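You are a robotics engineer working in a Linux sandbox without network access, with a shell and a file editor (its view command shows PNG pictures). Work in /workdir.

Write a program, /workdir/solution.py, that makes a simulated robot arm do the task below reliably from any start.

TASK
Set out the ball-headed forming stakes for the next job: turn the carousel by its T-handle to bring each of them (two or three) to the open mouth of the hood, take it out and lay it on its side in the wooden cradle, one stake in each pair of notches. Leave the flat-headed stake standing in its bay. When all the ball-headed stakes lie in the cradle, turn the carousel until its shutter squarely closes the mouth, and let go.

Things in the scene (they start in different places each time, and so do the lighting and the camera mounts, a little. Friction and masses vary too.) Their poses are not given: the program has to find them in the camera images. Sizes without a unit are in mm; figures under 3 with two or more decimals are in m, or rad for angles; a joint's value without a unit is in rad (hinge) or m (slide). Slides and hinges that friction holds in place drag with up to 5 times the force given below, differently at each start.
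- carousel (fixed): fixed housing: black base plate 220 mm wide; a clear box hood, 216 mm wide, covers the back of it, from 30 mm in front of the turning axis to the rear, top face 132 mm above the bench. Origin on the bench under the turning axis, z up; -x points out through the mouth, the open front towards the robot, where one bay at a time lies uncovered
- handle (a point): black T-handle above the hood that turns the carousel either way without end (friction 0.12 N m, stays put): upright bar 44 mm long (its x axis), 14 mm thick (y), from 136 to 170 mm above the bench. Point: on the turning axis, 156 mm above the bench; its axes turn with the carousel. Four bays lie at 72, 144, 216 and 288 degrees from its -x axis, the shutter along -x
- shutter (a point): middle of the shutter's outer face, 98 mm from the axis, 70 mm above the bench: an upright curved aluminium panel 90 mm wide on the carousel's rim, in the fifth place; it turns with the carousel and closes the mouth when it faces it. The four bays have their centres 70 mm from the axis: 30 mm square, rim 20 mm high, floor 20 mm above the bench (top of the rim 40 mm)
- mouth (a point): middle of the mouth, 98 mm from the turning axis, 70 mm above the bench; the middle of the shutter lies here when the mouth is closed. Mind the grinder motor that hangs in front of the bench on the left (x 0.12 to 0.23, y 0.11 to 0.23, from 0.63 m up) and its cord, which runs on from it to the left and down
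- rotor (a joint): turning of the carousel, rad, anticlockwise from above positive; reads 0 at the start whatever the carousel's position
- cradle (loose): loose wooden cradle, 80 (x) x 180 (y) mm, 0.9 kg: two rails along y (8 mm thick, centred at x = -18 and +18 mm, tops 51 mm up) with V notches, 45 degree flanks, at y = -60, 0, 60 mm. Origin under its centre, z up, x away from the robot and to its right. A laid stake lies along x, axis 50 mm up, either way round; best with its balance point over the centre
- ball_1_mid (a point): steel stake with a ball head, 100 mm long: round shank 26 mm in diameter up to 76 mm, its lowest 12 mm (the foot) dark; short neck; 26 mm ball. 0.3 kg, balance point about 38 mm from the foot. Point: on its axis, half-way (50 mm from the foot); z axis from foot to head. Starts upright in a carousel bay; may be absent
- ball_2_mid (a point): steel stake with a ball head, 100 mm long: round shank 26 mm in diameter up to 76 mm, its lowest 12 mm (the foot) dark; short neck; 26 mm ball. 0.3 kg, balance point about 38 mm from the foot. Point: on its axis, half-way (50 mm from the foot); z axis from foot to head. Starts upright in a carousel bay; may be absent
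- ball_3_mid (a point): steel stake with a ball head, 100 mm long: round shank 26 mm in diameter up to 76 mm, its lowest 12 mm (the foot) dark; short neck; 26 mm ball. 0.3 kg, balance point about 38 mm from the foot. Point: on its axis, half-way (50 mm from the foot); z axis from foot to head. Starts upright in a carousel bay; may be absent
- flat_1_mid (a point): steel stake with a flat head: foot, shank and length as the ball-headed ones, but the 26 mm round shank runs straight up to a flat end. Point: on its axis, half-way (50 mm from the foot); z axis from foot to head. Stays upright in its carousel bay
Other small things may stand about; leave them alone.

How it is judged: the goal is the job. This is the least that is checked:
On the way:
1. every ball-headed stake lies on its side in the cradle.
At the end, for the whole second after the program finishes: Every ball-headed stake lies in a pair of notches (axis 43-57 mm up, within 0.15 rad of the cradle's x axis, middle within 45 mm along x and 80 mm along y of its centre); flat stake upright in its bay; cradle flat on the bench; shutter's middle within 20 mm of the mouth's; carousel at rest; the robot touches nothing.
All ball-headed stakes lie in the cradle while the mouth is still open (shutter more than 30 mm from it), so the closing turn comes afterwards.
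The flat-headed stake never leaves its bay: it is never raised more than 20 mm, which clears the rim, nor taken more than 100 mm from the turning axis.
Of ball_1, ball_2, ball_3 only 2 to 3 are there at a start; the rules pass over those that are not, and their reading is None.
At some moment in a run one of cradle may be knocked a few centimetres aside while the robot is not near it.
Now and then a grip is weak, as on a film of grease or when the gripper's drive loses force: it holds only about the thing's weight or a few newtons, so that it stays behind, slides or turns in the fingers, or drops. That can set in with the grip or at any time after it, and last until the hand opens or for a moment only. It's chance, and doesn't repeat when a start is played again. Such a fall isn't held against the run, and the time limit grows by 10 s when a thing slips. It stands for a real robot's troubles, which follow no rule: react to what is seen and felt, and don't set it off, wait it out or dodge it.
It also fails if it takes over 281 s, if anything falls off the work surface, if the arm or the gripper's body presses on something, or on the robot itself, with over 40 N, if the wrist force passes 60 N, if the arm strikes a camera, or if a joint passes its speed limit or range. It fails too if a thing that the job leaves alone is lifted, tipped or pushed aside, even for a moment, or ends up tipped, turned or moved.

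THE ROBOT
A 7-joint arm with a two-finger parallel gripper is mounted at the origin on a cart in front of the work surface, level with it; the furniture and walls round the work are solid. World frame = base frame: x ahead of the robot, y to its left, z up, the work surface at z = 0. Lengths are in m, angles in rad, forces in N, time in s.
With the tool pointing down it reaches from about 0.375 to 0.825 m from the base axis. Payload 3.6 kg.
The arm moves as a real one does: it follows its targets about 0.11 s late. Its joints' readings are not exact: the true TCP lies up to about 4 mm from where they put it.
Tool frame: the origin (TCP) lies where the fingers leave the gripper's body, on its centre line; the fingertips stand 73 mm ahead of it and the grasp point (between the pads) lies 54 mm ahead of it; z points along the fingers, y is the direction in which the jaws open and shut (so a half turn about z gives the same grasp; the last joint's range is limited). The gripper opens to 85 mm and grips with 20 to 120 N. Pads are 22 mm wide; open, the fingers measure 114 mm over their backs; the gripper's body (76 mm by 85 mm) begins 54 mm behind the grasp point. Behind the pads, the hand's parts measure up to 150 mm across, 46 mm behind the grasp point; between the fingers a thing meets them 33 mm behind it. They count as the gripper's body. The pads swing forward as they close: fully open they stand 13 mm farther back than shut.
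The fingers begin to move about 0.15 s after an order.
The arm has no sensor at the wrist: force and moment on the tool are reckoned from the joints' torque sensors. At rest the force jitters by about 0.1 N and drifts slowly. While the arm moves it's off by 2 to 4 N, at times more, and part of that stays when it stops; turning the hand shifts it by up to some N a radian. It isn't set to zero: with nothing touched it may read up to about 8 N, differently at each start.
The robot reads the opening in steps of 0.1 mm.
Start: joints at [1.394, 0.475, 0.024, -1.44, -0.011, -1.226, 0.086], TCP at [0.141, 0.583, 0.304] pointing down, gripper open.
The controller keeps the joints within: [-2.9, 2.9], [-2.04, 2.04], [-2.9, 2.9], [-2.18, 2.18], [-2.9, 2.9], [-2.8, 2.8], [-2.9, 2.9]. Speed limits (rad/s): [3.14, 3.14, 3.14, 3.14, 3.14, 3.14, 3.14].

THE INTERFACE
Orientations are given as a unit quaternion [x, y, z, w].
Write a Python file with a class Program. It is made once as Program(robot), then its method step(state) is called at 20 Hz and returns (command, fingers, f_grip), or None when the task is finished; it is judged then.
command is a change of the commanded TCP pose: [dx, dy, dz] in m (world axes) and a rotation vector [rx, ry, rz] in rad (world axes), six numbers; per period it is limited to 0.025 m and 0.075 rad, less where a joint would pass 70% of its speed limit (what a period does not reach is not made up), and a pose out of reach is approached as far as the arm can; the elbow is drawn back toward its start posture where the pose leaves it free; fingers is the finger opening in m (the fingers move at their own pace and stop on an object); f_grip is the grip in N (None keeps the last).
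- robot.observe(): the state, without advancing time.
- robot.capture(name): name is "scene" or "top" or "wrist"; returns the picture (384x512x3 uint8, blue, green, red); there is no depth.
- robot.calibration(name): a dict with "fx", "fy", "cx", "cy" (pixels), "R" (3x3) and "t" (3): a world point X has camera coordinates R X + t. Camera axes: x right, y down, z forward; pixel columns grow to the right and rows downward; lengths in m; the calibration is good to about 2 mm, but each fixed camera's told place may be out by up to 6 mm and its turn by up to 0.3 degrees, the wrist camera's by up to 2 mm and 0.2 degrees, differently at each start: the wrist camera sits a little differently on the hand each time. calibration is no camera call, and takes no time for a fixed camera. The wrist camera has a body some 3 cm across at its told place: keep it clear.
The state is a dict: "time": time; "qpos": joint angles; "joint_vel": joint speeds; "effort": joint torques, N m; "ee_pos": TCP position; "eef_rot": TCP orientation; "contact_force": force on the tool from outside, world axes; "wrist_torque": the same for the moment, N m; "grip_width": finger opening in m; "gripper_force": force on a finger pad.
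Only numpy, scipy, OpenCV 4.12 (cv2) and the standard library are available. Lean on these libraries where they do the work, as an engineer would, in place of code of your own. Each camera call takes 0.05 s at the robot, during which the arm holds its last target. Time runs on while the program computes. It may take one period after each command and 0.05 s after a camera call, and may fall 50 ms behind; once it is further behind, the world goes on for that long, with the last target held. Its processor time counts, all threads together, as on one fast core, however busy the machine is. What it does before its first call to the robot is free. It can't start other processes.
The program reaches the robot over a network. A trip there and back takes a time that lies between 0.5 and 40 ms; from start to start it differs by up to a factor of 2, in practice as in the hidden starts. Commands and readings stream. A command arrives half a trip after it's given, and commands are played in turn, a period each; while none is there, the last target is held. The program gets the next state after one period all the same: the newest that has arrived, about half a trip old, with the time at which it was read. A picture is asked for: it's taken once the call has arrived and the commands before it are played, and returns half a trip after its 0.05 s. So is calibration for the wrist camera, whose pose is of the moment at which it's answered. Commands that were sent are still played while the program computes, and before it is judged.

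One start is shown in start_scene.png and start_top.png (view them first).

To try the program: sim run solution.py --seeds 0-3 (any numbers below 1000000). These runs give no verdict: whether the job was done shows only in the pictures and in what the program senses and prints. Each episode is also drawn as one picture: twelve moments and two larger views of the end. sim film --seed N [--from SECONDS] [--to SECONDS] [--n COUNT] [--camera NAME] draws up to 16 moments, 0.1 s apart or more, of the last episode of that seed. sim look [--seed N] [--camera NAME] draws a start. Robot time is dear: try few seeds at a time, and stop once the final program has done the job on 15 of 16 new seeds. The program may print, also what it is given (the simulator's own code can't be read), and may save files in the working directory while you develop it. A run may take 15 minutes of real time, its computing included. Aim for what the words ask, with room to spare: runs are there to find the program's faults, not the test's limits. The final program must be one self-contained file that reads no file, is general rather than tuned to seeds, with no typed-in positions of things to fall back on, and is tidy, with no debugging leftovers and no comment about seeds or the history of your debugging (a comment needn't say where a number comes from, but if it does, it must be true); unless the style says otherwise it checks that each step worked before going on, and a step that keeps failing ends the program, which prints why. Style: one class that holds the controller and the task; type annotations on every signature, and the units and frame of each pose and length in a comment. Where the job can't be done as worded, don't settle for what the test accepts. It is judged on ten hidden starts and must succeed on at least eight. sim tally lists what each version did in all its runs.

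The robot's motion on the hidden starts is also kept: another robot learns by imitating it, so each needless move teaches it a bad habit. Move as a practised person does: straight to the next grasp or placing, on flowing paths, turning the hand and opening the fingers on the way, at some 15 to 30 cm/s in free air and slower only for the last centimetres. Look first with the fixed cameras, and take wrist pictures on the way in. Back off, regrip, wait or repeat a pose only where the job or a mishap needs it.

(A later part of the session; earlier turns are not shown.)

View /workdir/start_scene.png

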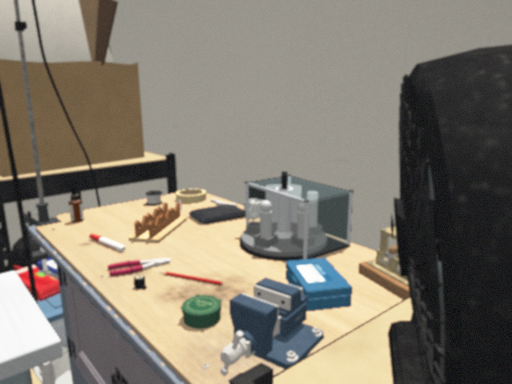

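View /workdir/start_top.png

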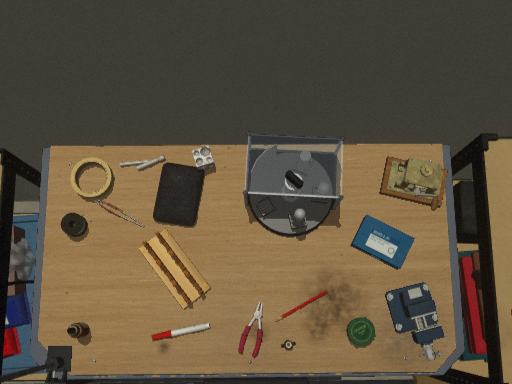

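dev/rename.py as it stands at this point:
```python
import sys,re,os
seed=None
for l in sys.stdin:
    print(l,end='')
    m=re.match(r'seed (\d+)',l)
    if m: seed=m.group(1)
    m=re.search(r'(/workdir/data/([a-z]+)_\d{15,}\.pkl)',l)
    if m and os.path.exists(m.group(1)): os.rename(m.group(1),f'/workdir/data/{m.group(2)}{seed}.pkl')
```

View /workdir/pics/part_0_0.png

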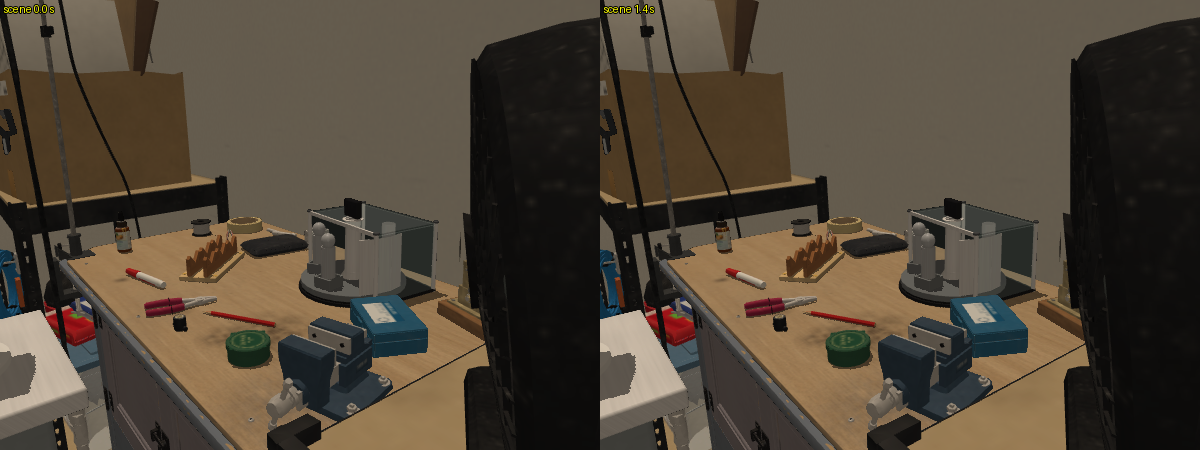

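```bash
cd /workdir; cat > dev/v3.py <<'E'
import pickle,cv2,numpy as np
d=pickle.load(open(f'data/probe0.pkl','rb'))
g=lambda im:(255*(im/255.)**0.7).astype(np.uint8)
up=lambda im,f:cv2.resize(g(im),None,fx=f,fy=f,interpolation=cv2.INTER_CUBIC)
cv2.imwrite('pics/ma.png',np.hstack([up(d['scene'][0][:,:200],3),up(d['top'][0][:,:160],3)]))
cv2.imwrite('pics/mb.png',up(d['wrist'][0],3))
E
python3 dev/v3.py
```

View /workdir/pics/ma.png

View /workdir/pics/mb.png

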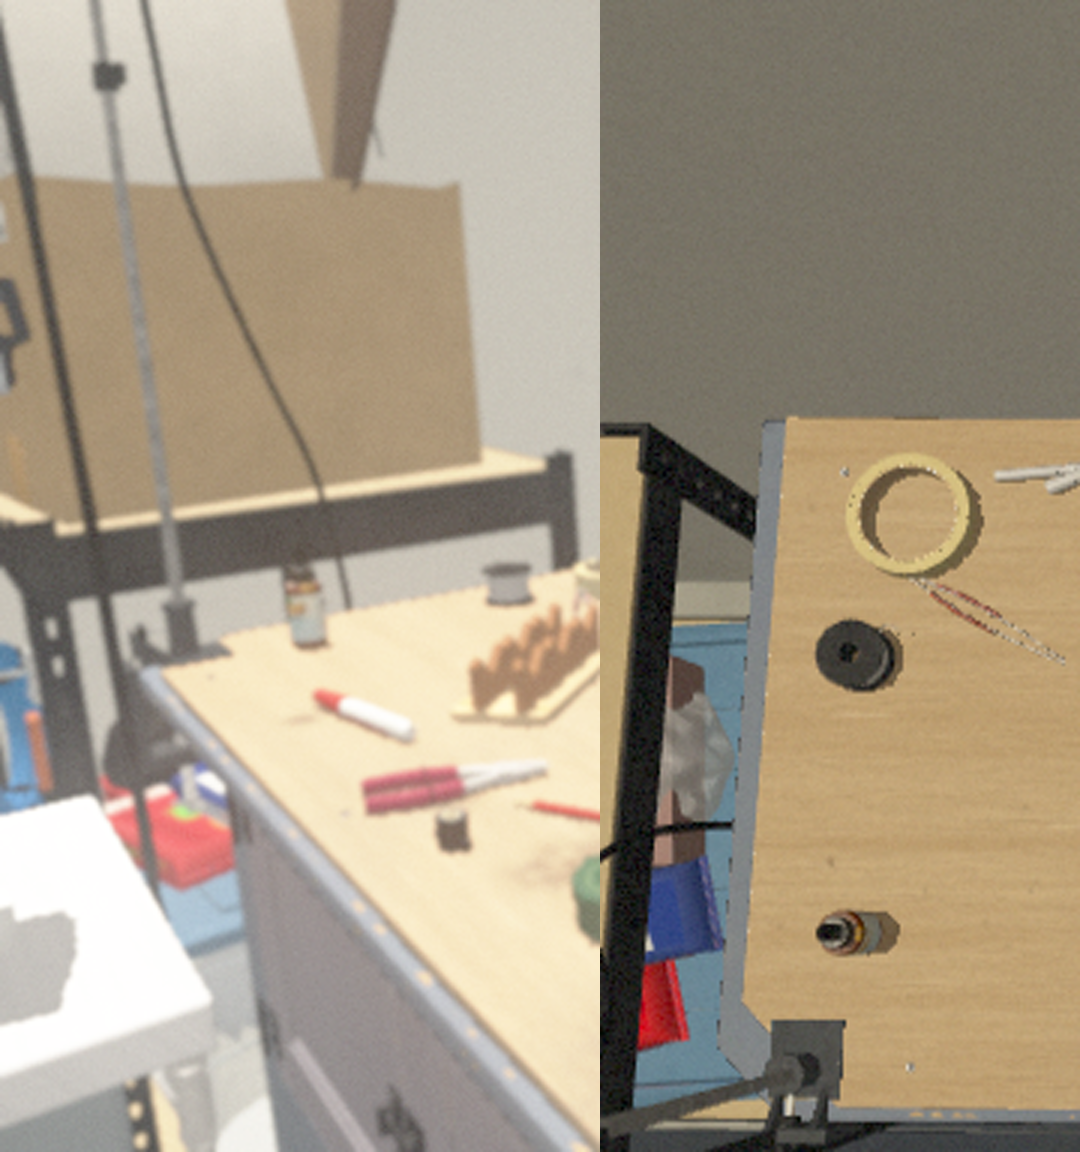

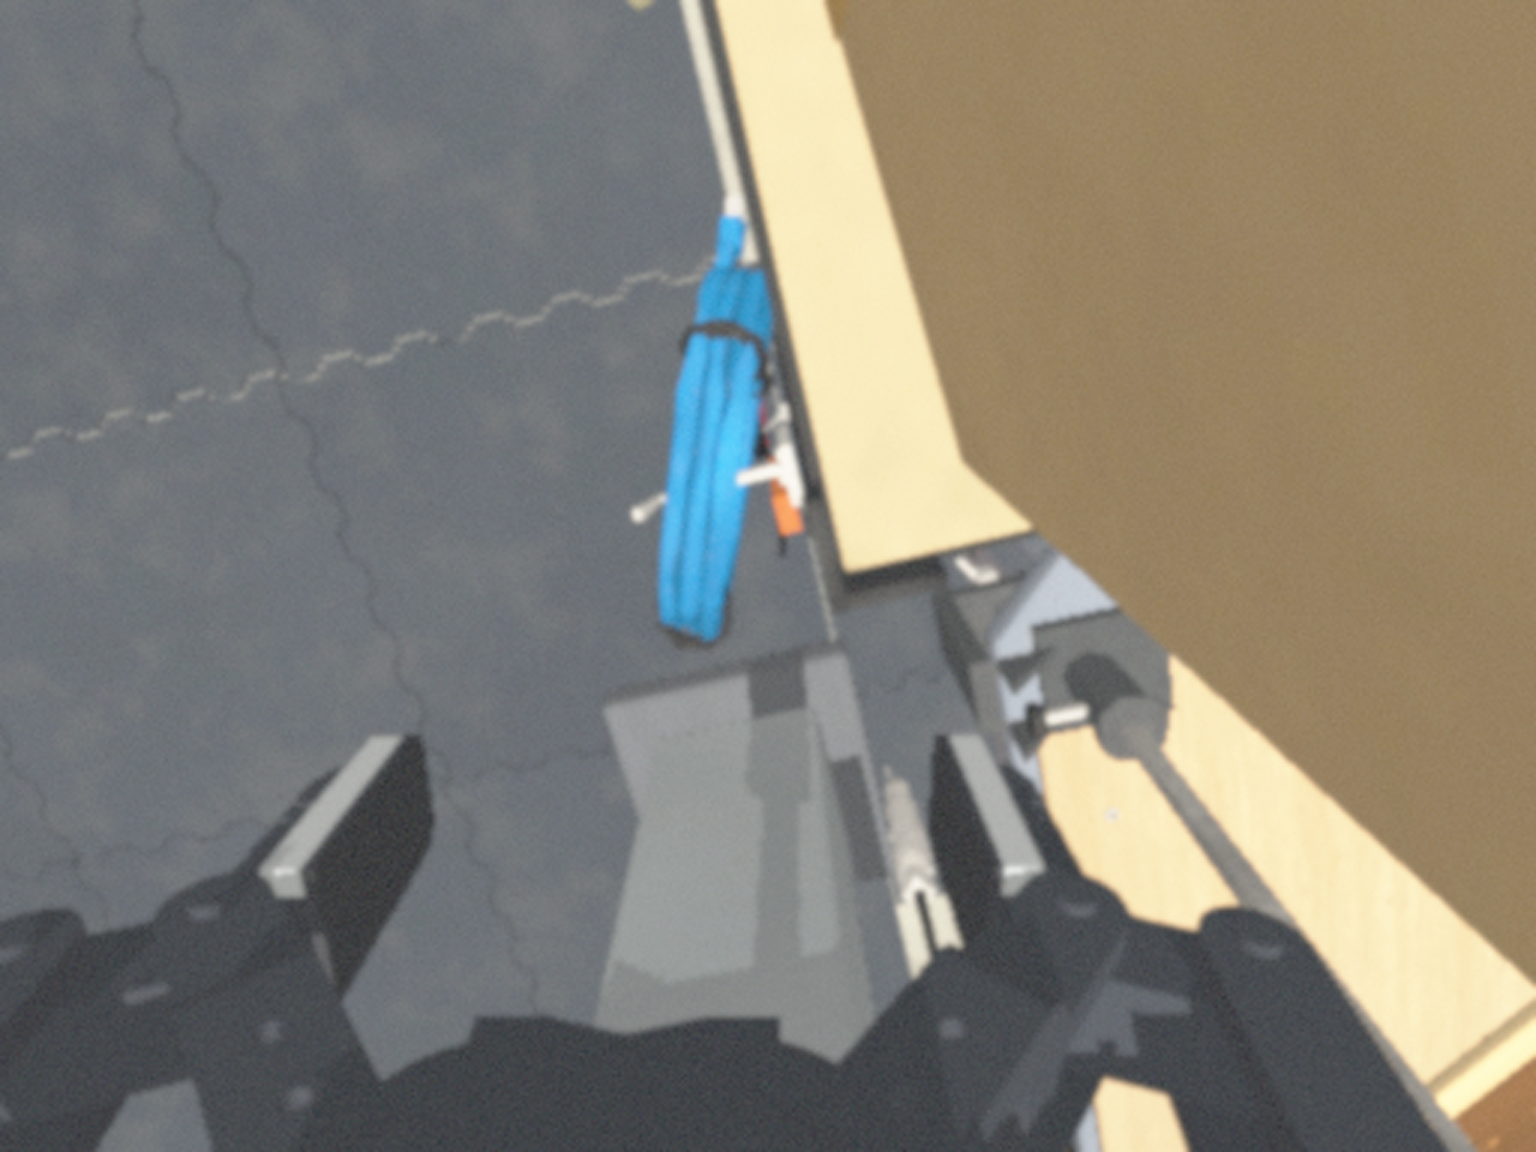

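```bash
cd /workdir; cat > dev/geo.py <<'E'
import pickle,cv2,numpy as np
from scipy.spatial.transform import Rotation as Ro
np.set_printoptions(precision=4,suppress=True,linewidth=160)
def proj(k,X):
    X=np.atleast_2d(X)@k['R'].T+k['t']; return np.c_[k['fx']*X[:,0]/X[:,2]+k['cx'],k['fy']*X[:,1]/X[:,2]+k['cy']]
def ray(k,p):
    d=k['R'].T@np.array([(p[0]-k['cx'])/k['fx'],(p[1]-k['cy'])/k['fy'],1]); return -k['R'].T@k['t'],d/np.linalg.norm(d)
def onz(k,p,z):
    o,d=ray(k,p); return o+d*(z-o[2])/d[2]
def tri(*obs):
    A=np.zeros((3,3));b=np.zeros(3)
    for k,p in obs:
        o,d=ray(k,p);M=np.eye(3)-np.outer(d,d);A+=M;b+=M@o
    X=np.linalg.solve(A,b); return X,[np.linalg.norm(proj(k,X)[0]-p).round(1) for k,p in obs]
def ortho(im,k,c,z,half,res):
    n=int(2*half/res); u,v=np.meshgrid(np.arange(n),np.arange(n))
    X=np.c_[c[0]+half-v.ravel()*res,c[1]+half-u.ravel()*res,np.full(n*n,z)]
    p=proj(k,X).astype(np.float32).reshape(n,n,2)
    return cv2.remap(im,p,None,cv2.INTER_CUBIC)
def load(n): return pickle.load(open(f'/workdir/data/{n}.pkl','rb'))
def grid(ims,n):
    ims=list(ims)
    while len(ims)%n: ims.append(np.zeros_like(ims[0]))
    return np.vstack([np.hstack(ims[j:j+n]) for j in range(0,len(ims),n)])
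E
cat > dev/v4.py <<'E'
from geo import *
d=load('probe0');S,T,W=[d[c][1] for c in('scene','top','wrist')]
f=lambda x,y:np.array([x,y])/3
print('pole',tri((S,f(178,603)),(T,f(190,1073)),(W,f(1132,728))))
print('box corner',tri((S,f(60,535)),(W,f(962,462))))
print('shelf corner',tri((S,f(50,527)),(W,f(846,570))))
def plane_hit(k,p,k2,a,b):
    o,dd=ray(k,p);o2,da=ray(k2,a);_,db=ray(k2,b);n=np.cross(da,db);return o+dd*((o2-o)@n)/(dd@n)
for p in [(890,770),(915,880),(935,960)]: print('shaft',plane_hit(W,f(*p),S,f(100,580),f(152,880)))
for p in [(178,600),(108,75),(95,0)]: print('pole',plane_hit(S,f(*p),T,f(190,1073),f(0,1128)))
for p in [(0,30),(50,300),(100,580),(152,880)]:
    o,dd=ray(S,f(*p)); print([ (o+dd*(y-o[1])/dd[1]) for y in (0.17,0.3)])
for p in [(145,0),(185,190),(320,480),(348,605)]:
    o,dd=ray(S,f(*p)); print('cord',[ (o+dd*(y-o[1])/dd[1]) for y in (0.3,0.45,0.55)])
for p in [(130,825),(60,828),(0,858)]: print([onz(T,f(*p),z) for z in(0,0.1,0.2)])
E
python3 dev/v4.py
cat > dev/probe2.py <<'E'
import numpy as np, cv2, pickle, os, time
from scipy.spatial.transform import Rotation as Ro
class Program:
    def __init__(s, robot):
        s.r=robot; s.g=None; s.log=[]; s.pics=[]
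    def go(s,p,R,T):
        p0,R0=s.p.copy(),s.R; rv=(R*R0.inv()).as_rotvec(); n=int(T*20)
        for i in range(1,n+1):
            u=i/n;u=u*u*(3-2*u)
            pn=p0+(np.array(p)-p0)*u;Rn=Ro.from_rotvec(rv*u)*R0
            c=np.r_[pn-s.p,(Rn*s.R.inv()).as_rotvec()];s.p,s.R=pn,Rn
            yield c
        for i in range(6): yield np.zeros(6)
        s.pics.append((s.r.capture('wrist'),s.r.calibration('wrist'),s.st))
    def run(s):
        s.p=s.st['ee_pos'].copy();s.R=R0=Ro.from_quat(s.st['eef_rot'])
        E=lambda *a:Ro.from_euler('xyz',a)
        yield from s.go([0.03,0.55,0.25],R0,1.0)
        yield from s.go([-0.05,0.5,0.2],E(0,-0.6,-0.0)*R0,1.5)
        yield from s.go([-0.05,0.5,0.25],E(0,-1.2,-0.0)*R0,1.5)
        yield from s.go([-0.05,0.5,0.3],E(0,-1.5,-0.6)*R0,1.5)
        yield from s.go([-0.1,0.5,0.4],E(0,-1.9,-0.6)*R0,1.5)
        yield from s.go([-0.1,0.55,0.5],E(0,-1.9,-0.5)*R0,1.5)
    def step(s, st):
        s.st=st
        if s.g is None: s.g=s.run()
        c=next(s.g,None)
        s.log.append((st,s.p.copy(),s.R.as_quat()))
        if c is None or np.linalg.norm(st['contact_force'])>25:
            f=f'/workdir/data/kin_{time.time_ns()}.pkl'
            pickle.dump((s.log,s.pics),open(f,'wb'));print(f,st)
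            return None
        return c,0.085,None
E
sim run dev/probe2.py --seeds 0 | python3 dev/rename.py; ls pics
```

```text
pole (array([0.2812, 0.448 , 0.0556]), [np.float64(1.2), np.float64(1.9), np.float64(3.3)])
box corner (array([0.216 , 0.592 , 0.1115]), [np.float64(0.9), np.float64(2.7)])
shelf corner (array([0.19  , 0.5683, 0.1237]), [np.float64(5.4), np.float64(14.8)])
shaft [ 0.1858  0.1951 -0.3504]
shaft [ 0.1835  0.1844 -0.2055]
shaft [ 0.1833  0.1862 -0.1183]
pole [0.2819 0.4508 0.0611]
pole [0.2828 0.4187 0.5122]
pole [0.2816 0.4192 0.5688]
[array([0.175 , 0.17  , 0.5031]), array([0.1935, 0.3   , 0.5231])]
[array([0.1776, 0.17  , 0.3403]), array([0.1965, 0.3   , 0.338 ])]
[array([0.1795, 0.17  , 0.1521]), array([0.1986, 0.3   , 0.124 ])]
[array([ 0.1807,  0.17  , -0.0753]), array([ 0.2   ,  0.3   , -0.1345])]
cord [array([0.2915, 0.3   , 0.5505]), array([0.3265, 0.45  , 0.5774]), array([0.3498, 0.55  , 0.5953])]
cord [array([0.301 , 0.3   , 0.4159]), array([0.3374, 0.45  , 0.4241]), array([0.3616, 0.55  , 0.4296])]
cord [array([0.3772, 0.3   , 0.1795]), array([0.424 , 0.45  , 0.1548]), array([0.4553, 0.55  , 0.1383])]
cord [array([0.3884, 0.3   , 0.0666]), array([0.4369, 0.45  , 0.0262]), array([ 0.4692,  0.55  , -0.0007])]
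[array([0.4684, 0.522 , 0.    ]), array([0.4624, 0.4855, 0.1   ]), array([0.4565, 0.449 , 0.2   ])]
[array([0.4659, 0.5768, 0.    ]), array([0.4601, 0.5364, 0.1   ]), array([0.4543, 0.496 , 0.2   ])]
[array([0.4424, 0.6219, 0.    ]), array([0.4383, 0.5783, 0.1   ]), array([0.4342, 0.5347, 0.2   ])]
seed 0: ran (11.91 s)
  peaks (forces smoothed over 0.04 s; joint_speed as a share of its limit): {'wrist_N': 1.43, 'joint_speed': 0.23}
  printed:
    /workdir/data/kin_1799221623865008270.pkl {'time': 10.5583, 'qpos': array([ 2.25798865,  0.96740379, -0.56490581, -1.20859183, -1.11570044,
           -2.2408359 ,  0.58306939]), 'joint_vel': array([ 0.01496225,  0.03985146, -0.06602796,  0.00906833,  0.04294149,
            0.03601689, -0.0202736 ]), 'effort': array([  3.86745785, -39.81132784, -12.76416139,  15.29231207,
            -1.13527085,  -1.23104239,  -0.19602823]), 'ee_pos': array([-0.09505008,  0.54932533,  0.50218145]), 'eef_rot': array([0.53352828, 0.23350283, 0.49342745, 0.64602892]), 'contact_force': array([ 2.01487582,  2.48829576, -2.78230326]), 'wrist_torque': array([0.44508124, 1.05311678, 0.53303669]), 'gripper_force': 0.0, 'grip_width': 0.084956}
seed 0 drawn, picture: /workdir/pics/film_14_0.png
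1 run
film_14_0.png
look_1.png
look_2.png
m.png
ma.png
mb.png
mc.png
part_0_0.png
```

```bash
cd /workdir; cat > dev/v5.py <<'E'
from geo import *
from scipy.optimize import least_squares
log,pics=load('kin0')
g=lambda im:(255*(im/255.)**0.7).astype(np.uint8)
cv2.imwrite('pics/ma.png',grid([g(p[0]) for p in pics],3))
Q=np.array([l[0]['qpos'] for l in log]);P=np.array([l[0]['ee_pos'] for l in log]);R=Ro.from_quat([l[0]['eef_rot'] for l in log])
import itertools
def rots(q,sg):
    Rs=[Ro.identity(len(q))]
    for i,a in enumerate('zyzyzyz'):
        Rs.append(Rs[-1]*Ro.from_euler(a,q[:,i]*sg[i]))
    return Rs
best=[]
for sg in itertools.product([1,-1],repeat=7):
    D=rots(Q,sg)[-1].inv()*R
    best.append(((D*D[0].inv()).magnitude().max(),sg,D[0].as_rotvec()))
best.sort(key=lambda b:b[0]);print(best[:3])
sg=best[0][1];Rs=rots(Q,sg)
for use in [[(0,2),(2,2),(4,2),(7,2)],[(0,2),(1,0),(2,2),(3,0),(4,0),(4,2),(5,0),(6,0),(7,2)],[(0,2),(1,0),(1,1),(2,2),(3,0),(3,1),(4,0),(4,2),(5,0),(5,1),(6,0),(6,1),(7,2)]]:
    A=np.stack([Rs[i].as_matrix()[:,:,j] for i,j in use],-1).reshape(-1,len(use))
    x=np.linalg.lstsq(A,P.ravel(),rcond=None)[0];print(list(zip(use,x.round(4))),np.abs(A@x-P.ravel()).max())
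print(Q[::15]); print(np.diff([l[0]['time'] for l in log])[:40])
E
python3 dev/v5.py
```

View /workdir/pics/ma.png

View /workdir/pics/film_14_0.png

```text
[(np.float64(7.873994223652999e-16), (1, 1, 1, -1, 1, -1, 1), array([-0.    ,  0.    ,  3.1412])), (np.float64(0.7585693695873866), (1, 1, 1, 1, -1, -1, -1), array([-3.0941,  0.0025, -0.4044])), (np.float64(1.0567396039455186), (-1, 1, -1, -1, -1, 1, 1), array([0.5754, 2.3893, 0.1344]))]
[((0, 2), np.float64(0.2011)), ((2, 2), np.float64(0.6109)), ((4, 2), np.float64(0.3488)), ((7, 2), np.float64(0.3228))] 0.045456243018679204
[((0, 2), np.float64(0.2747)), ((1, 0), np.float64(0.0309)), ((2, 2), np.float64(0.4729)), ((3, 0), np.float64(0.0244)), ((4, 0), np.float64(-0.0562)), ((4, 2), np.float64(0.3756)), ((5, 0), np.float64(0.0491)), ((6, 0), np.float64(0.0317)), ((7, 2), np.float64(0.2592))] 0.04519297471395861
[((0, 2), np.float64(0.2478)), ((1, 0), np.float64(-0.0)), ((1, 1), np.float64(0.0709)), ((2, 2), np.float64(0.4887)), ((3, 0), np.float64(0.0)), ((3, 1), np.float64(-0.0607)), ((4, 0), np.float64(-0.0)), ((4, 2), np.float64(0.396)), ((5, 0), np.float64(-0.0)), ((5, 1), np.float64(-0.0279)), ((6, 0), np.float64(0.0)), ((6, 1), np.float64(-0.0279)), ((7, 2), np.float64(0.2439))] 8.326672684688674e-16
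[[ 1.3922  0.4755  0.0265 -1.4404 -0.0081 -1.2242  0.0843]
 [ 1.5313  0.4368  0.0168 -1.6068 -0.0088 -1.0966  0.2175]
 [ 1.5948  0.4305  0.0034 -1.6659 -0.0118 -1.0435  0.2796]
 [ 1.9461  0.4723 -0.1404 -1.7982 -0.3392 -0.9864  0.6932]
 [ 2.1613  0.5662 -0.2245 -1.8419 -0.5028 -1.0456  0.9457]
 [ 2.2466  0.6231 -0.2805 -1.8194 -0.5967 -1.1575  1.025 ]
 [ 2.374   0.7546 -0.3717 -1.7853 -0.7593 -1.3791  1.1311]
 [ 2.3691  0.7838 -0.3813 -1.7493 -0.7485 -1.4471  1.1279]
 [ 2.2681  0.933  -0.4093 -1.4851 -0.6035 -1.864   1.0945]
 [ 2.2122  0.9808 -0.4076 -1.3983 -0.5649 -2.0251  1.1092]
 [ 2.2346  0.9851 -0.4134 -1.384  -0.6874 -2.1758  1.0363]
 [ 2.2728  0.9963 -0.453  -1.3911 -0.8657 -2.3081  0.8992]
 [ 2.2729  0.9935 -0.4745 -1.3656 -0.9162 -2.3019  0.8402]
 [ 2.2558  0.9617 -0.5226 -1.242  -1.0972 -2.2685  0.6351]]
[0.05 0.05 0.05 0.05 0.05 0.05 0.05 0.05 0.05 0.05 0.05 0.05 0.05 0.05 0.05 0.05 0.05 0.05 0.05 0.05 0.05 0.05 0.05 0.05 0.05 0.05 0.1  0.05 0.05 0.05 0.05
 0.05 0.05 0.05 0.05 0.05 0.05 0.05 0.05 0.05]
```

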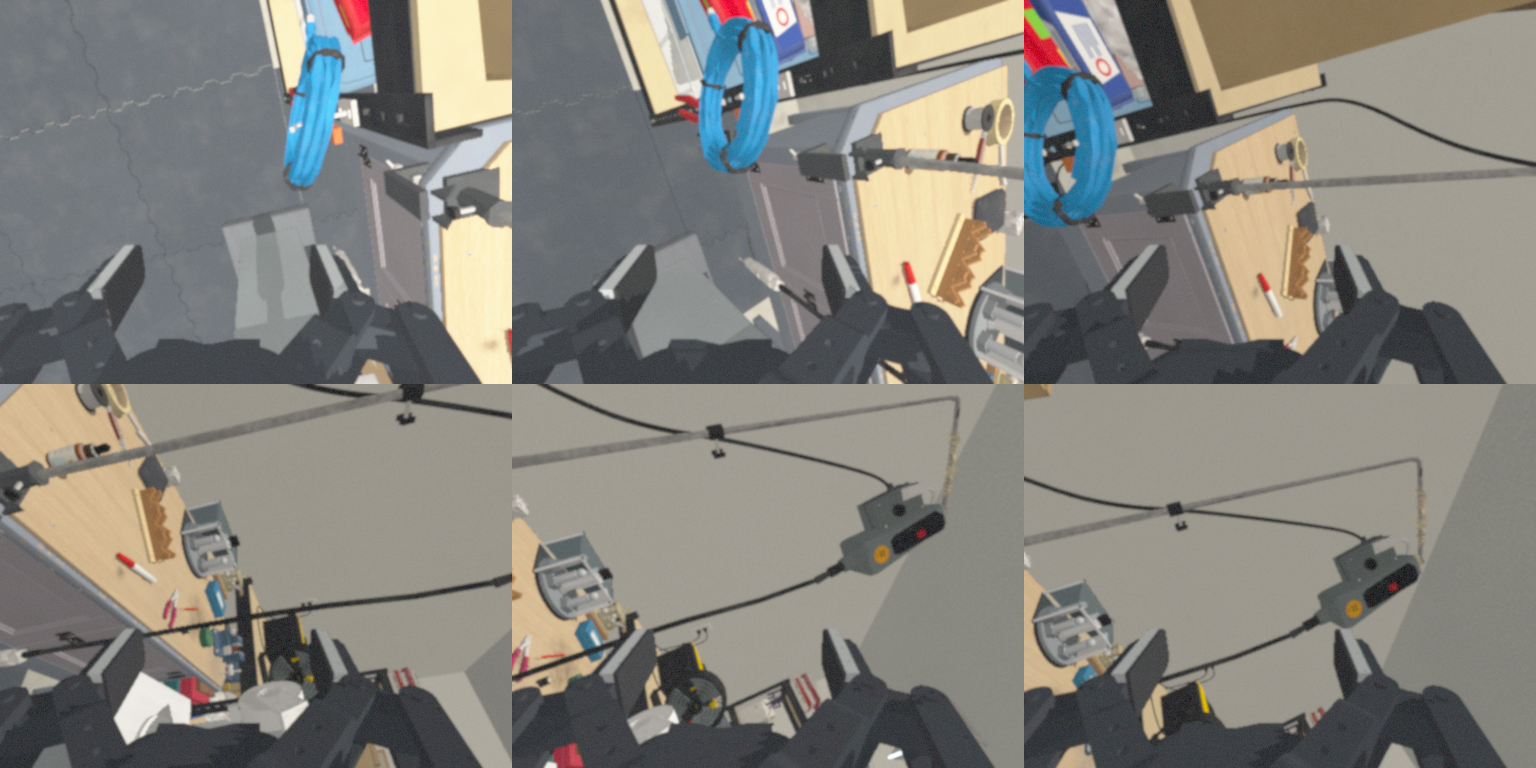

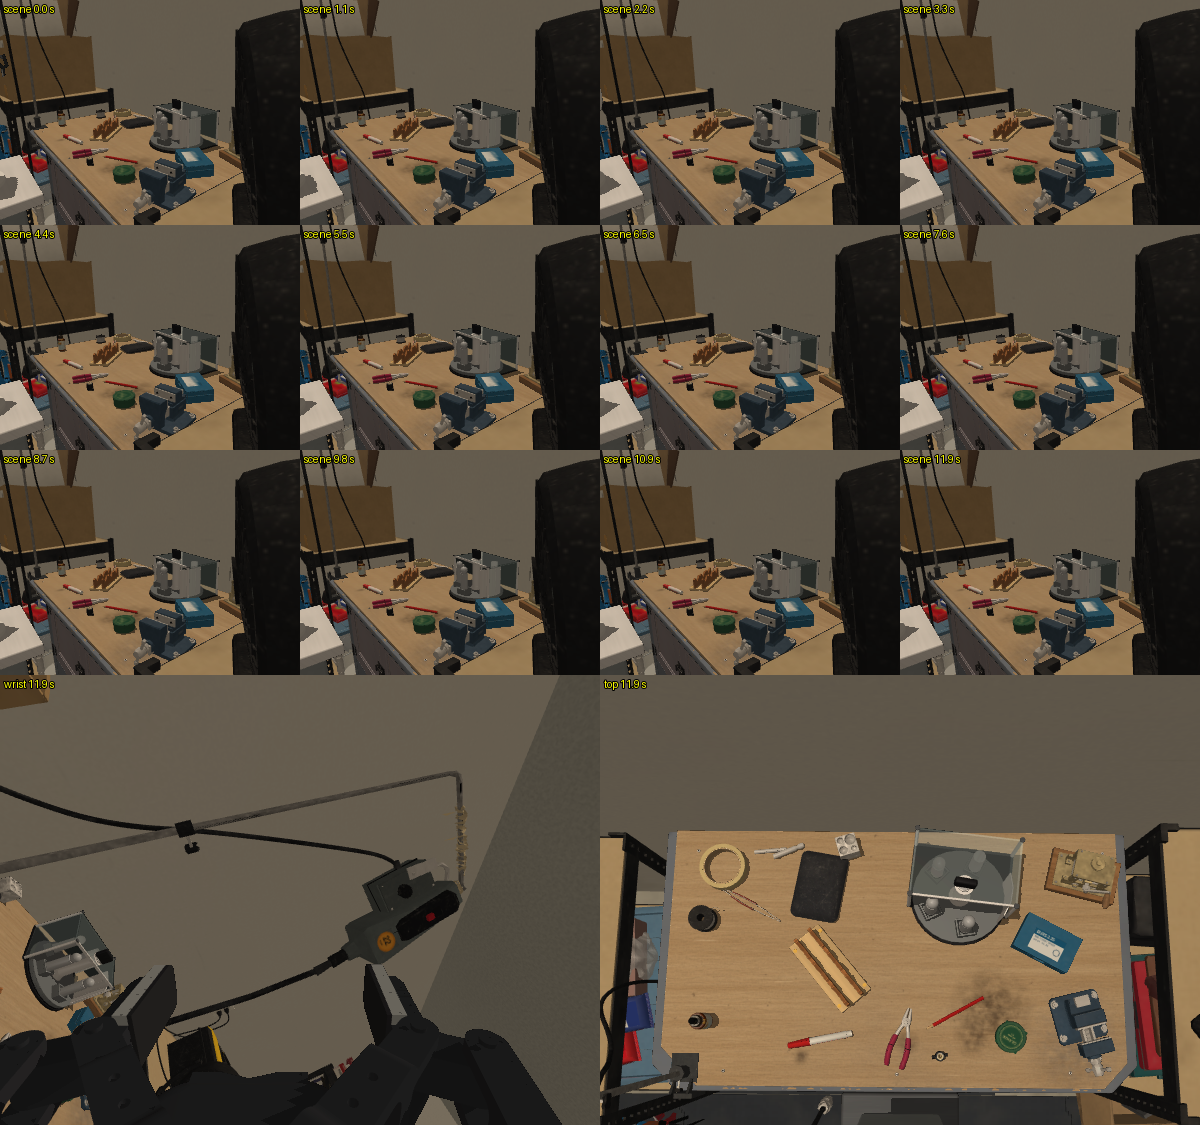

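```bash
cd /workdir; cat >> dev/geo.py <<'E'
SG=np.array([1,1,1,-1,1,-1,1]);AX=[2,1,2,1,2,1,2]
OFF=np.array([[0,0,0.2478],[0,0.0709,0],[0,0,0.4887],[0,-0.0607,0],[0,0,0.396],[0,-0.0279,0],[0,-0.0279,0],[0,0,0.2439]])
Q0=np.array([1.394, 0.475, 0.024, -1.44, -0.011, -1.226, 0.086])
LIM=np.array([2.9,2.04,2.9,2.18,2.9,2.8,2.9])
def rot(ax,a):
    c,s=np.cos(a),np.sin(a)
    return np.array([[c,-s,0],[s,c,0],[0,0,1]]) if ax==2 else np.array([[c,0,s],[0,1,0],[-s,0,c]])
def fk(q):
    R=np.eye(3);p=OFF[0].copy();ps=[np.zeros(3),p];ax=[];o=[]
    for i in range(7):
        ax.append(R[:,AX[i]]*SG[i]);o.append(p)
        R=R@rot(AX[i],q[i]*SG[i]);p=p+R@OFF[i+1];ps.append(p)
    ax=np.array(ax);J=np.vstack([np.cross(ax,p-np.array(o)).T,ax.T])
    return p,R@rot(2,np.pi),J,np.array(ps)
E
cat > dev/v6.py <<'E'
from geo import *
log,pics=load('kin0');d=load('probe0');S=d['scene'][1]
K=[p[1] for p in pics]
a=lambda x,y:(K[4],np.array([x-512,y-384]));b=lambda x,y:(K[5],np.array([x-1024,y-384]));c=lambda x,y:(K[3],np.array([x,y-384]))
print('knob',tri(a(715,432),b(1175,509),c(412,390),(S,np.array([36,25]))))
print('poletop',tri(a(958,399),b(1419,461)))
print('motor top',tri(a(945,510),b(1422,568)))
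print('motor bottom',tri(a(843,567),b(1320,619)))
print('cord start',tri(a(892,486),b(1364,540)))
def plane_hit(k,p,k2,a,b):
    o,dd=ray(k,p);o2,da=ray(k2,a);_,db=ray(k2,b);n=np.cross(da,db);return o+dd*((o2-o)@n)/(dd@n)
for p in [c(500,581),c(400,596),c(300,609),c(150,634),c(30,653)]: print('shaft',plane_hit(*p,S,(0,10),(51,293)))
for p,s in [(a(520,384-0),((61,63),(107,160))),(a(620,418),((61,63),(107,160))),(a(715,437),((48,0),(61,63))),(a(800,457),((48,0),(61,63)))]: print('cord',plane_hit(*p,S,*s))
Q=np.array([l[0]['qpos'] for l in log]);t=np.array([l[0]['time'] for l in log])
print(fk(Q[0])[0],log[0][0]['ee_pos'],fk(Q[0])[3])
n0=None
for i in range(0,len(Q)-4,4):
    q=(Q[i]+Q[i+4])/2;J=fk(q)[2];n=np.linalg.svd(J)[2][-1];n*=np.sign(n[0])
    dq=Q[i+4]-Q[i]
    print(round(t[i],2),round(n@dq/(t[i+4]-t[i]),4),round(n@(Q0-q),4),np.linalg.norm(dq).round(3),n, np.linalg.norm(log[i][0]['ee_pos']-log[i][1]).round(4))
E
python3 dev/v6.py
```

```text
knob (array([0.2827, 0.4162, 0.5047]), [np.float64(2.2), np.float64(3.4), np.float64(2.8), np.float64(3.2)])
poletop (array([0.2705, 0.3898, 0.9557]), [np.float64(0.9), np.float64(0.9)])
motor top (array([0.1526, 0.2321, 0.9101]), [np.float64(4.2), np.float64(4.2)])
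motor bottom (array([0.1771, 0.1397, 0.7052]), [np.float64(0.1), np.float64(0.1)])
cord start (array([0.2441, 0.2565, 0.8391]), [np.float64(0.3), np.float64(0.3)])
shaft [0.1697 0.1438 0.6455]
shaft [0.1722 0.1494 0.4945]
shaft [0.1756 0.161  0.3316]
shaft [0.1791 0.1642 0.0574]
shaft [ 0.1828  0.1702 -0.1919]
cord [0.3891 0.476  0.2837]
cord [0.3443 0.4329 0.3858]
cord [0.3165 0.3934 0.5083]
cord [0.294  0.3393 0.648 ]
[0.14   0.5839 0.3035] [0.1401 0.5839 0.3035] [[ 0.      0.      0.    ]
 [ 0.      0.      0.2478]
 [-0.0698  0.0126  0.2478]
 [-0.03    0.2328  0.6823]
 [ 0.0299  0.2234  0.6815]
 [ 0.0859  0.5918  0.5476]
 [ 0.1135  0.5876  0.5475]
 [ 0.1411  0.5834  0.5474]
 [ 0.14    0.5839  0.3035]]
0.0 -0.0015 0.0014 0.012 [ 0.4797  0.125  -0.7249  0.1553  0.35   -0.0225 -0.2857] 0.0009
0.2 0.002 0.0013 0.079 [ 0.4846  0.1251 -0.723   0.1545  0.3468 -0.022  -0.2867] 0.0192
0.4 0.0062 0.0002 0.113 [ 0.494   0.1247 -0.7186  0.1529  0.341  -0.0215 -0.2895] 0.0277
0.6 0.0216 -0.0032 0.11 [ 0.5025  0.1243 -0.7132  0.1515  0.3373 -0.0212 -0.2936] 0.0286
0.8 0.0273 -0.0083 0.071 [ 0.5074  0.124  -0.7084  0.1507  0.3367 -0.0215 -0.298 ] 0.0197
1.0 0.0117 -0.012 0.011 [ 0.5088  0.1242 -0.7059  0.1503  0.3374 -0.0218 -0.3006] 0.003
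1.2 0.0112 -0.0143 0.004 [ 0.5087  0.1248 -0.7053  0.1502  0.3382 -0.0221 -0.3013] 0.0013
1.45 0.0169 -0.0176 0.058 [ 0.5082  0.127  -0.7036  0.15    0.3403 -0.0184 -0.3031] 0.0045
1.65 0.0142 -0.022 0.149 [ 0.5081  0.1313 -0.6992  0.1492  0.3447 -0.0046 -0.3078] 0.0155
1.85 0.0146 -0.0268 0.202 [ 0.507   0.1383 -0.6922  0.1475  0.3515  0.0197 -0.3147] 0.0146
2.05 0.0271 -0.0308 0.222 [ 0.5024  0.1487 -0.6837  0.1448  0.3608  0.0513 -0.3228] 0.0187
2.25 0.0333 -0.0342 0.202 [ 0.4949  0.1604 -0.6757  0.1415  0.3694  0.0854 -0.3299] 0.018
2.45 0.0338 -0.0375 0.153 [ 0.4868  0.1715 -0.6696  0.1383  0.3749  0.1163 -0.3347] 0.0141
2.65 0.0196 -0.0396 0.083 [ 0.4801  0.1798 -0.6657  0.1359  0.3774  0.1381 -0.3377] 0.0077
2.85 0.0148 -0.0399 0.016 [ 0.4763  0.1842 -0.6636  0.1349  0.3789  0.1479 -0.3395] 0.0024
3.05 0.0109 -0.0405 0.004 [ 0.4747  0.1857 -0.6627  0.1346  0.38    0.1498 -0.3406] 0.0012
3.3 0.0001 -0.0428 0.033 [ 0.4733  0.1882 -0.6628  0.134   0.3792  0.1543 -0.3402] 0.0021
3.5 0.0235 -0.0515 0.087 [ 0.4698  0.1944 -0.6643  0.1322  0.3753  0.1687 -0.3367] 0.0076
3.7 0.0158 -0.0652 0.112 [ 0.4635  0.2041 -0.6667  0.1293  0.3685  0.1927 -0.3307] 0.0071
3.9 0.0077 -0.0771 0.116 [ 0.4551  0.2158 -0.6684  0.1257  0.3601  0.2217 -0.3239] 0.0075
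4.1 0.0076 -0.0854 0.106 [ 0.4457  0.2275 -0.6688  0.1219  0.3515  0.2511 -0.3174] 0.0074
4.3 0.0136 -0.091 0.083 [ 0.4369  0.2379 -0.668   0.1184  0.3442  0.2765 -0.312 ] 0.0062
4.5 -0.0039 -0.0932 0.045 [ 0.4304  0.2453 -0.6667  0.1159  0.3392  0.2942 -0.3082] 0.0043
4.7 -0.0013 -0.0929 0.008 [ 0.4275  0.2486 -0.666   0.1148  0.3371  0.3017 -0.3066] 0.0011
4.9 0.0005 -0.0927 0.002 [ 0.4269  0.2492 -0.6659  0.1146  0.3368  0.3029 -0.3064] 0.0013
5.16 0.002 -0.0893 0.046 [ 0.4245  0.2499 -0.6669  0.1149  0.3363  0.3017 -0.3087] 0.0013
5.36 -0.001 -0.0773 0.11 [ 0.4163  0.252  -0.6705  0.1157  0.3343  0.2971 -0.3166] 0.0036
5.56 -0.0065 -0.058 0.149 [ 0.4023  0.2557 -0.6766  0.1166  0.3295  0.2894 -0.3304] 0.0056
5.76 -0.016 -0.0356 0.161 [ 0.3848  0.26   -0.6842  0.117   0.3207  0.2801 -0.3481] 0.0067
5.96 -0.0281 -0.0127 0.15 [ 0.3666  0.2641 -0.692   0.1165  0.3078  0.2708 -0.3679] 0.0067
6.16 -0.0412 0.0093 0.118 [ 0.3507  0.2669 -0.6986  0.1153  0.2923  0.2628 -0.3873] 0.0057
6.36 -0.0577 0.0289 0.069 [ 0.34    0.2679 -0.703   0.1139  0.2779  0.2574 -0.4024] 0.0039
6.56 -0.0364 0.0415 0.015 [ 0.3364  0.2673 -0.7051  0.1133  0.2697  0.2552 -0.4094] 0.0051
6.76 -0.0369 0.0488 0.01 [ 0.3374  0.2653 -0.7059  0.1134  0.2667  0.2551 -0.4104] 0.003
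7.01 -0.0508 0.0576 0.025 [ 0.3389  0.2634 -0.7067  0.1132  0.262   0.2582 -0.4102] 0.0043
7.21 -0.0506 0.0691 0.058 [ 0.3387  0.262  -0.7082  0.1119  0.2513  0.2675 -0.4097] 0.0108
7.41 -0.0243 0.0812 0.081 [ 0.3365  0.2612 -0.7099  0.1094  0.2359  0.283  -0.4086] 0.0148
7.61 -0.0016 0.0921 0.093 [ 0.333   0.2614 -0.7103  0.1061  0.2195  0.303  -0.4062] 0.0152
7.81 0.0107 0.1006 0.092 [ 0.3294  0.2621 -0.7099  0.1029  0.2061  0.3245 -0.4006] 0.0156
8.01 0.0241 0.1055 0.077 [ 0.3265  0.2632 -0.7093  0.1004  0.1986  0.3438 -0.3916] 0.013
8.21 0.0376 0.1058 0.047 [ 0.3247  0.2648 -0.7084  0.0986  0.196   0.3578 -0.3827] 0.008
8.41 0.0397 0.1022 0.012 [ 0.3233  0.2666 -0.7076  0.0976  0.196   0.3641 -0.3784] 0.0014
8.61 0.0259 0.0977 0.008 [ 0.3218  0.2684 -0.707   0.0972  0.1974  0.3655 -0.3776] 0.0019
8.86 0.0399 0.0939 0.021 [ 0.3202  0.2697 -0.707   0.0971  0.2021  0.3671 -0.3739] 0.0032
9.06 0.0502 0.0915 0.056 [ 0.3177  0.2695 -0.7092  0.0977  0.2163  0.3705 -0.3604] 0.0111
9.26 0.0527 0.0918 0.078 [ 0.3136  0.268  -0.7134  0.0987  0.2414  0.3747 -0.3354] 0.0158
9.46 0.0659 0.0953 0.089 [ 0.3078  0.2659 -0.7176  0.0995  0.2729  0.3779 -0.304 ] 0.0168
9.66 0.0826 0.1013 0.087 [ 0.2998  0.2639 -0.7204  0.0995  0.3069  0.379  -0.2716] 0.0161
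9.86 0.0953 0.1068 0.072 [ 0.2906  0.2626 -0.7215  0.0988  0.3378  0.3779 -0.2437] 0.0135
10.06 0.0968 0.1078 0.045 [ 0.2819  0.2626 -0.7214  0.0977  0.3601  0.3759 -0.2251] 0.0087
10.26 0.0874 0.1019 0.02 [ 0.2755  0.2644 -0.7206  0.0966  0.3712  0.3746 -0.2177] 0.0029
```

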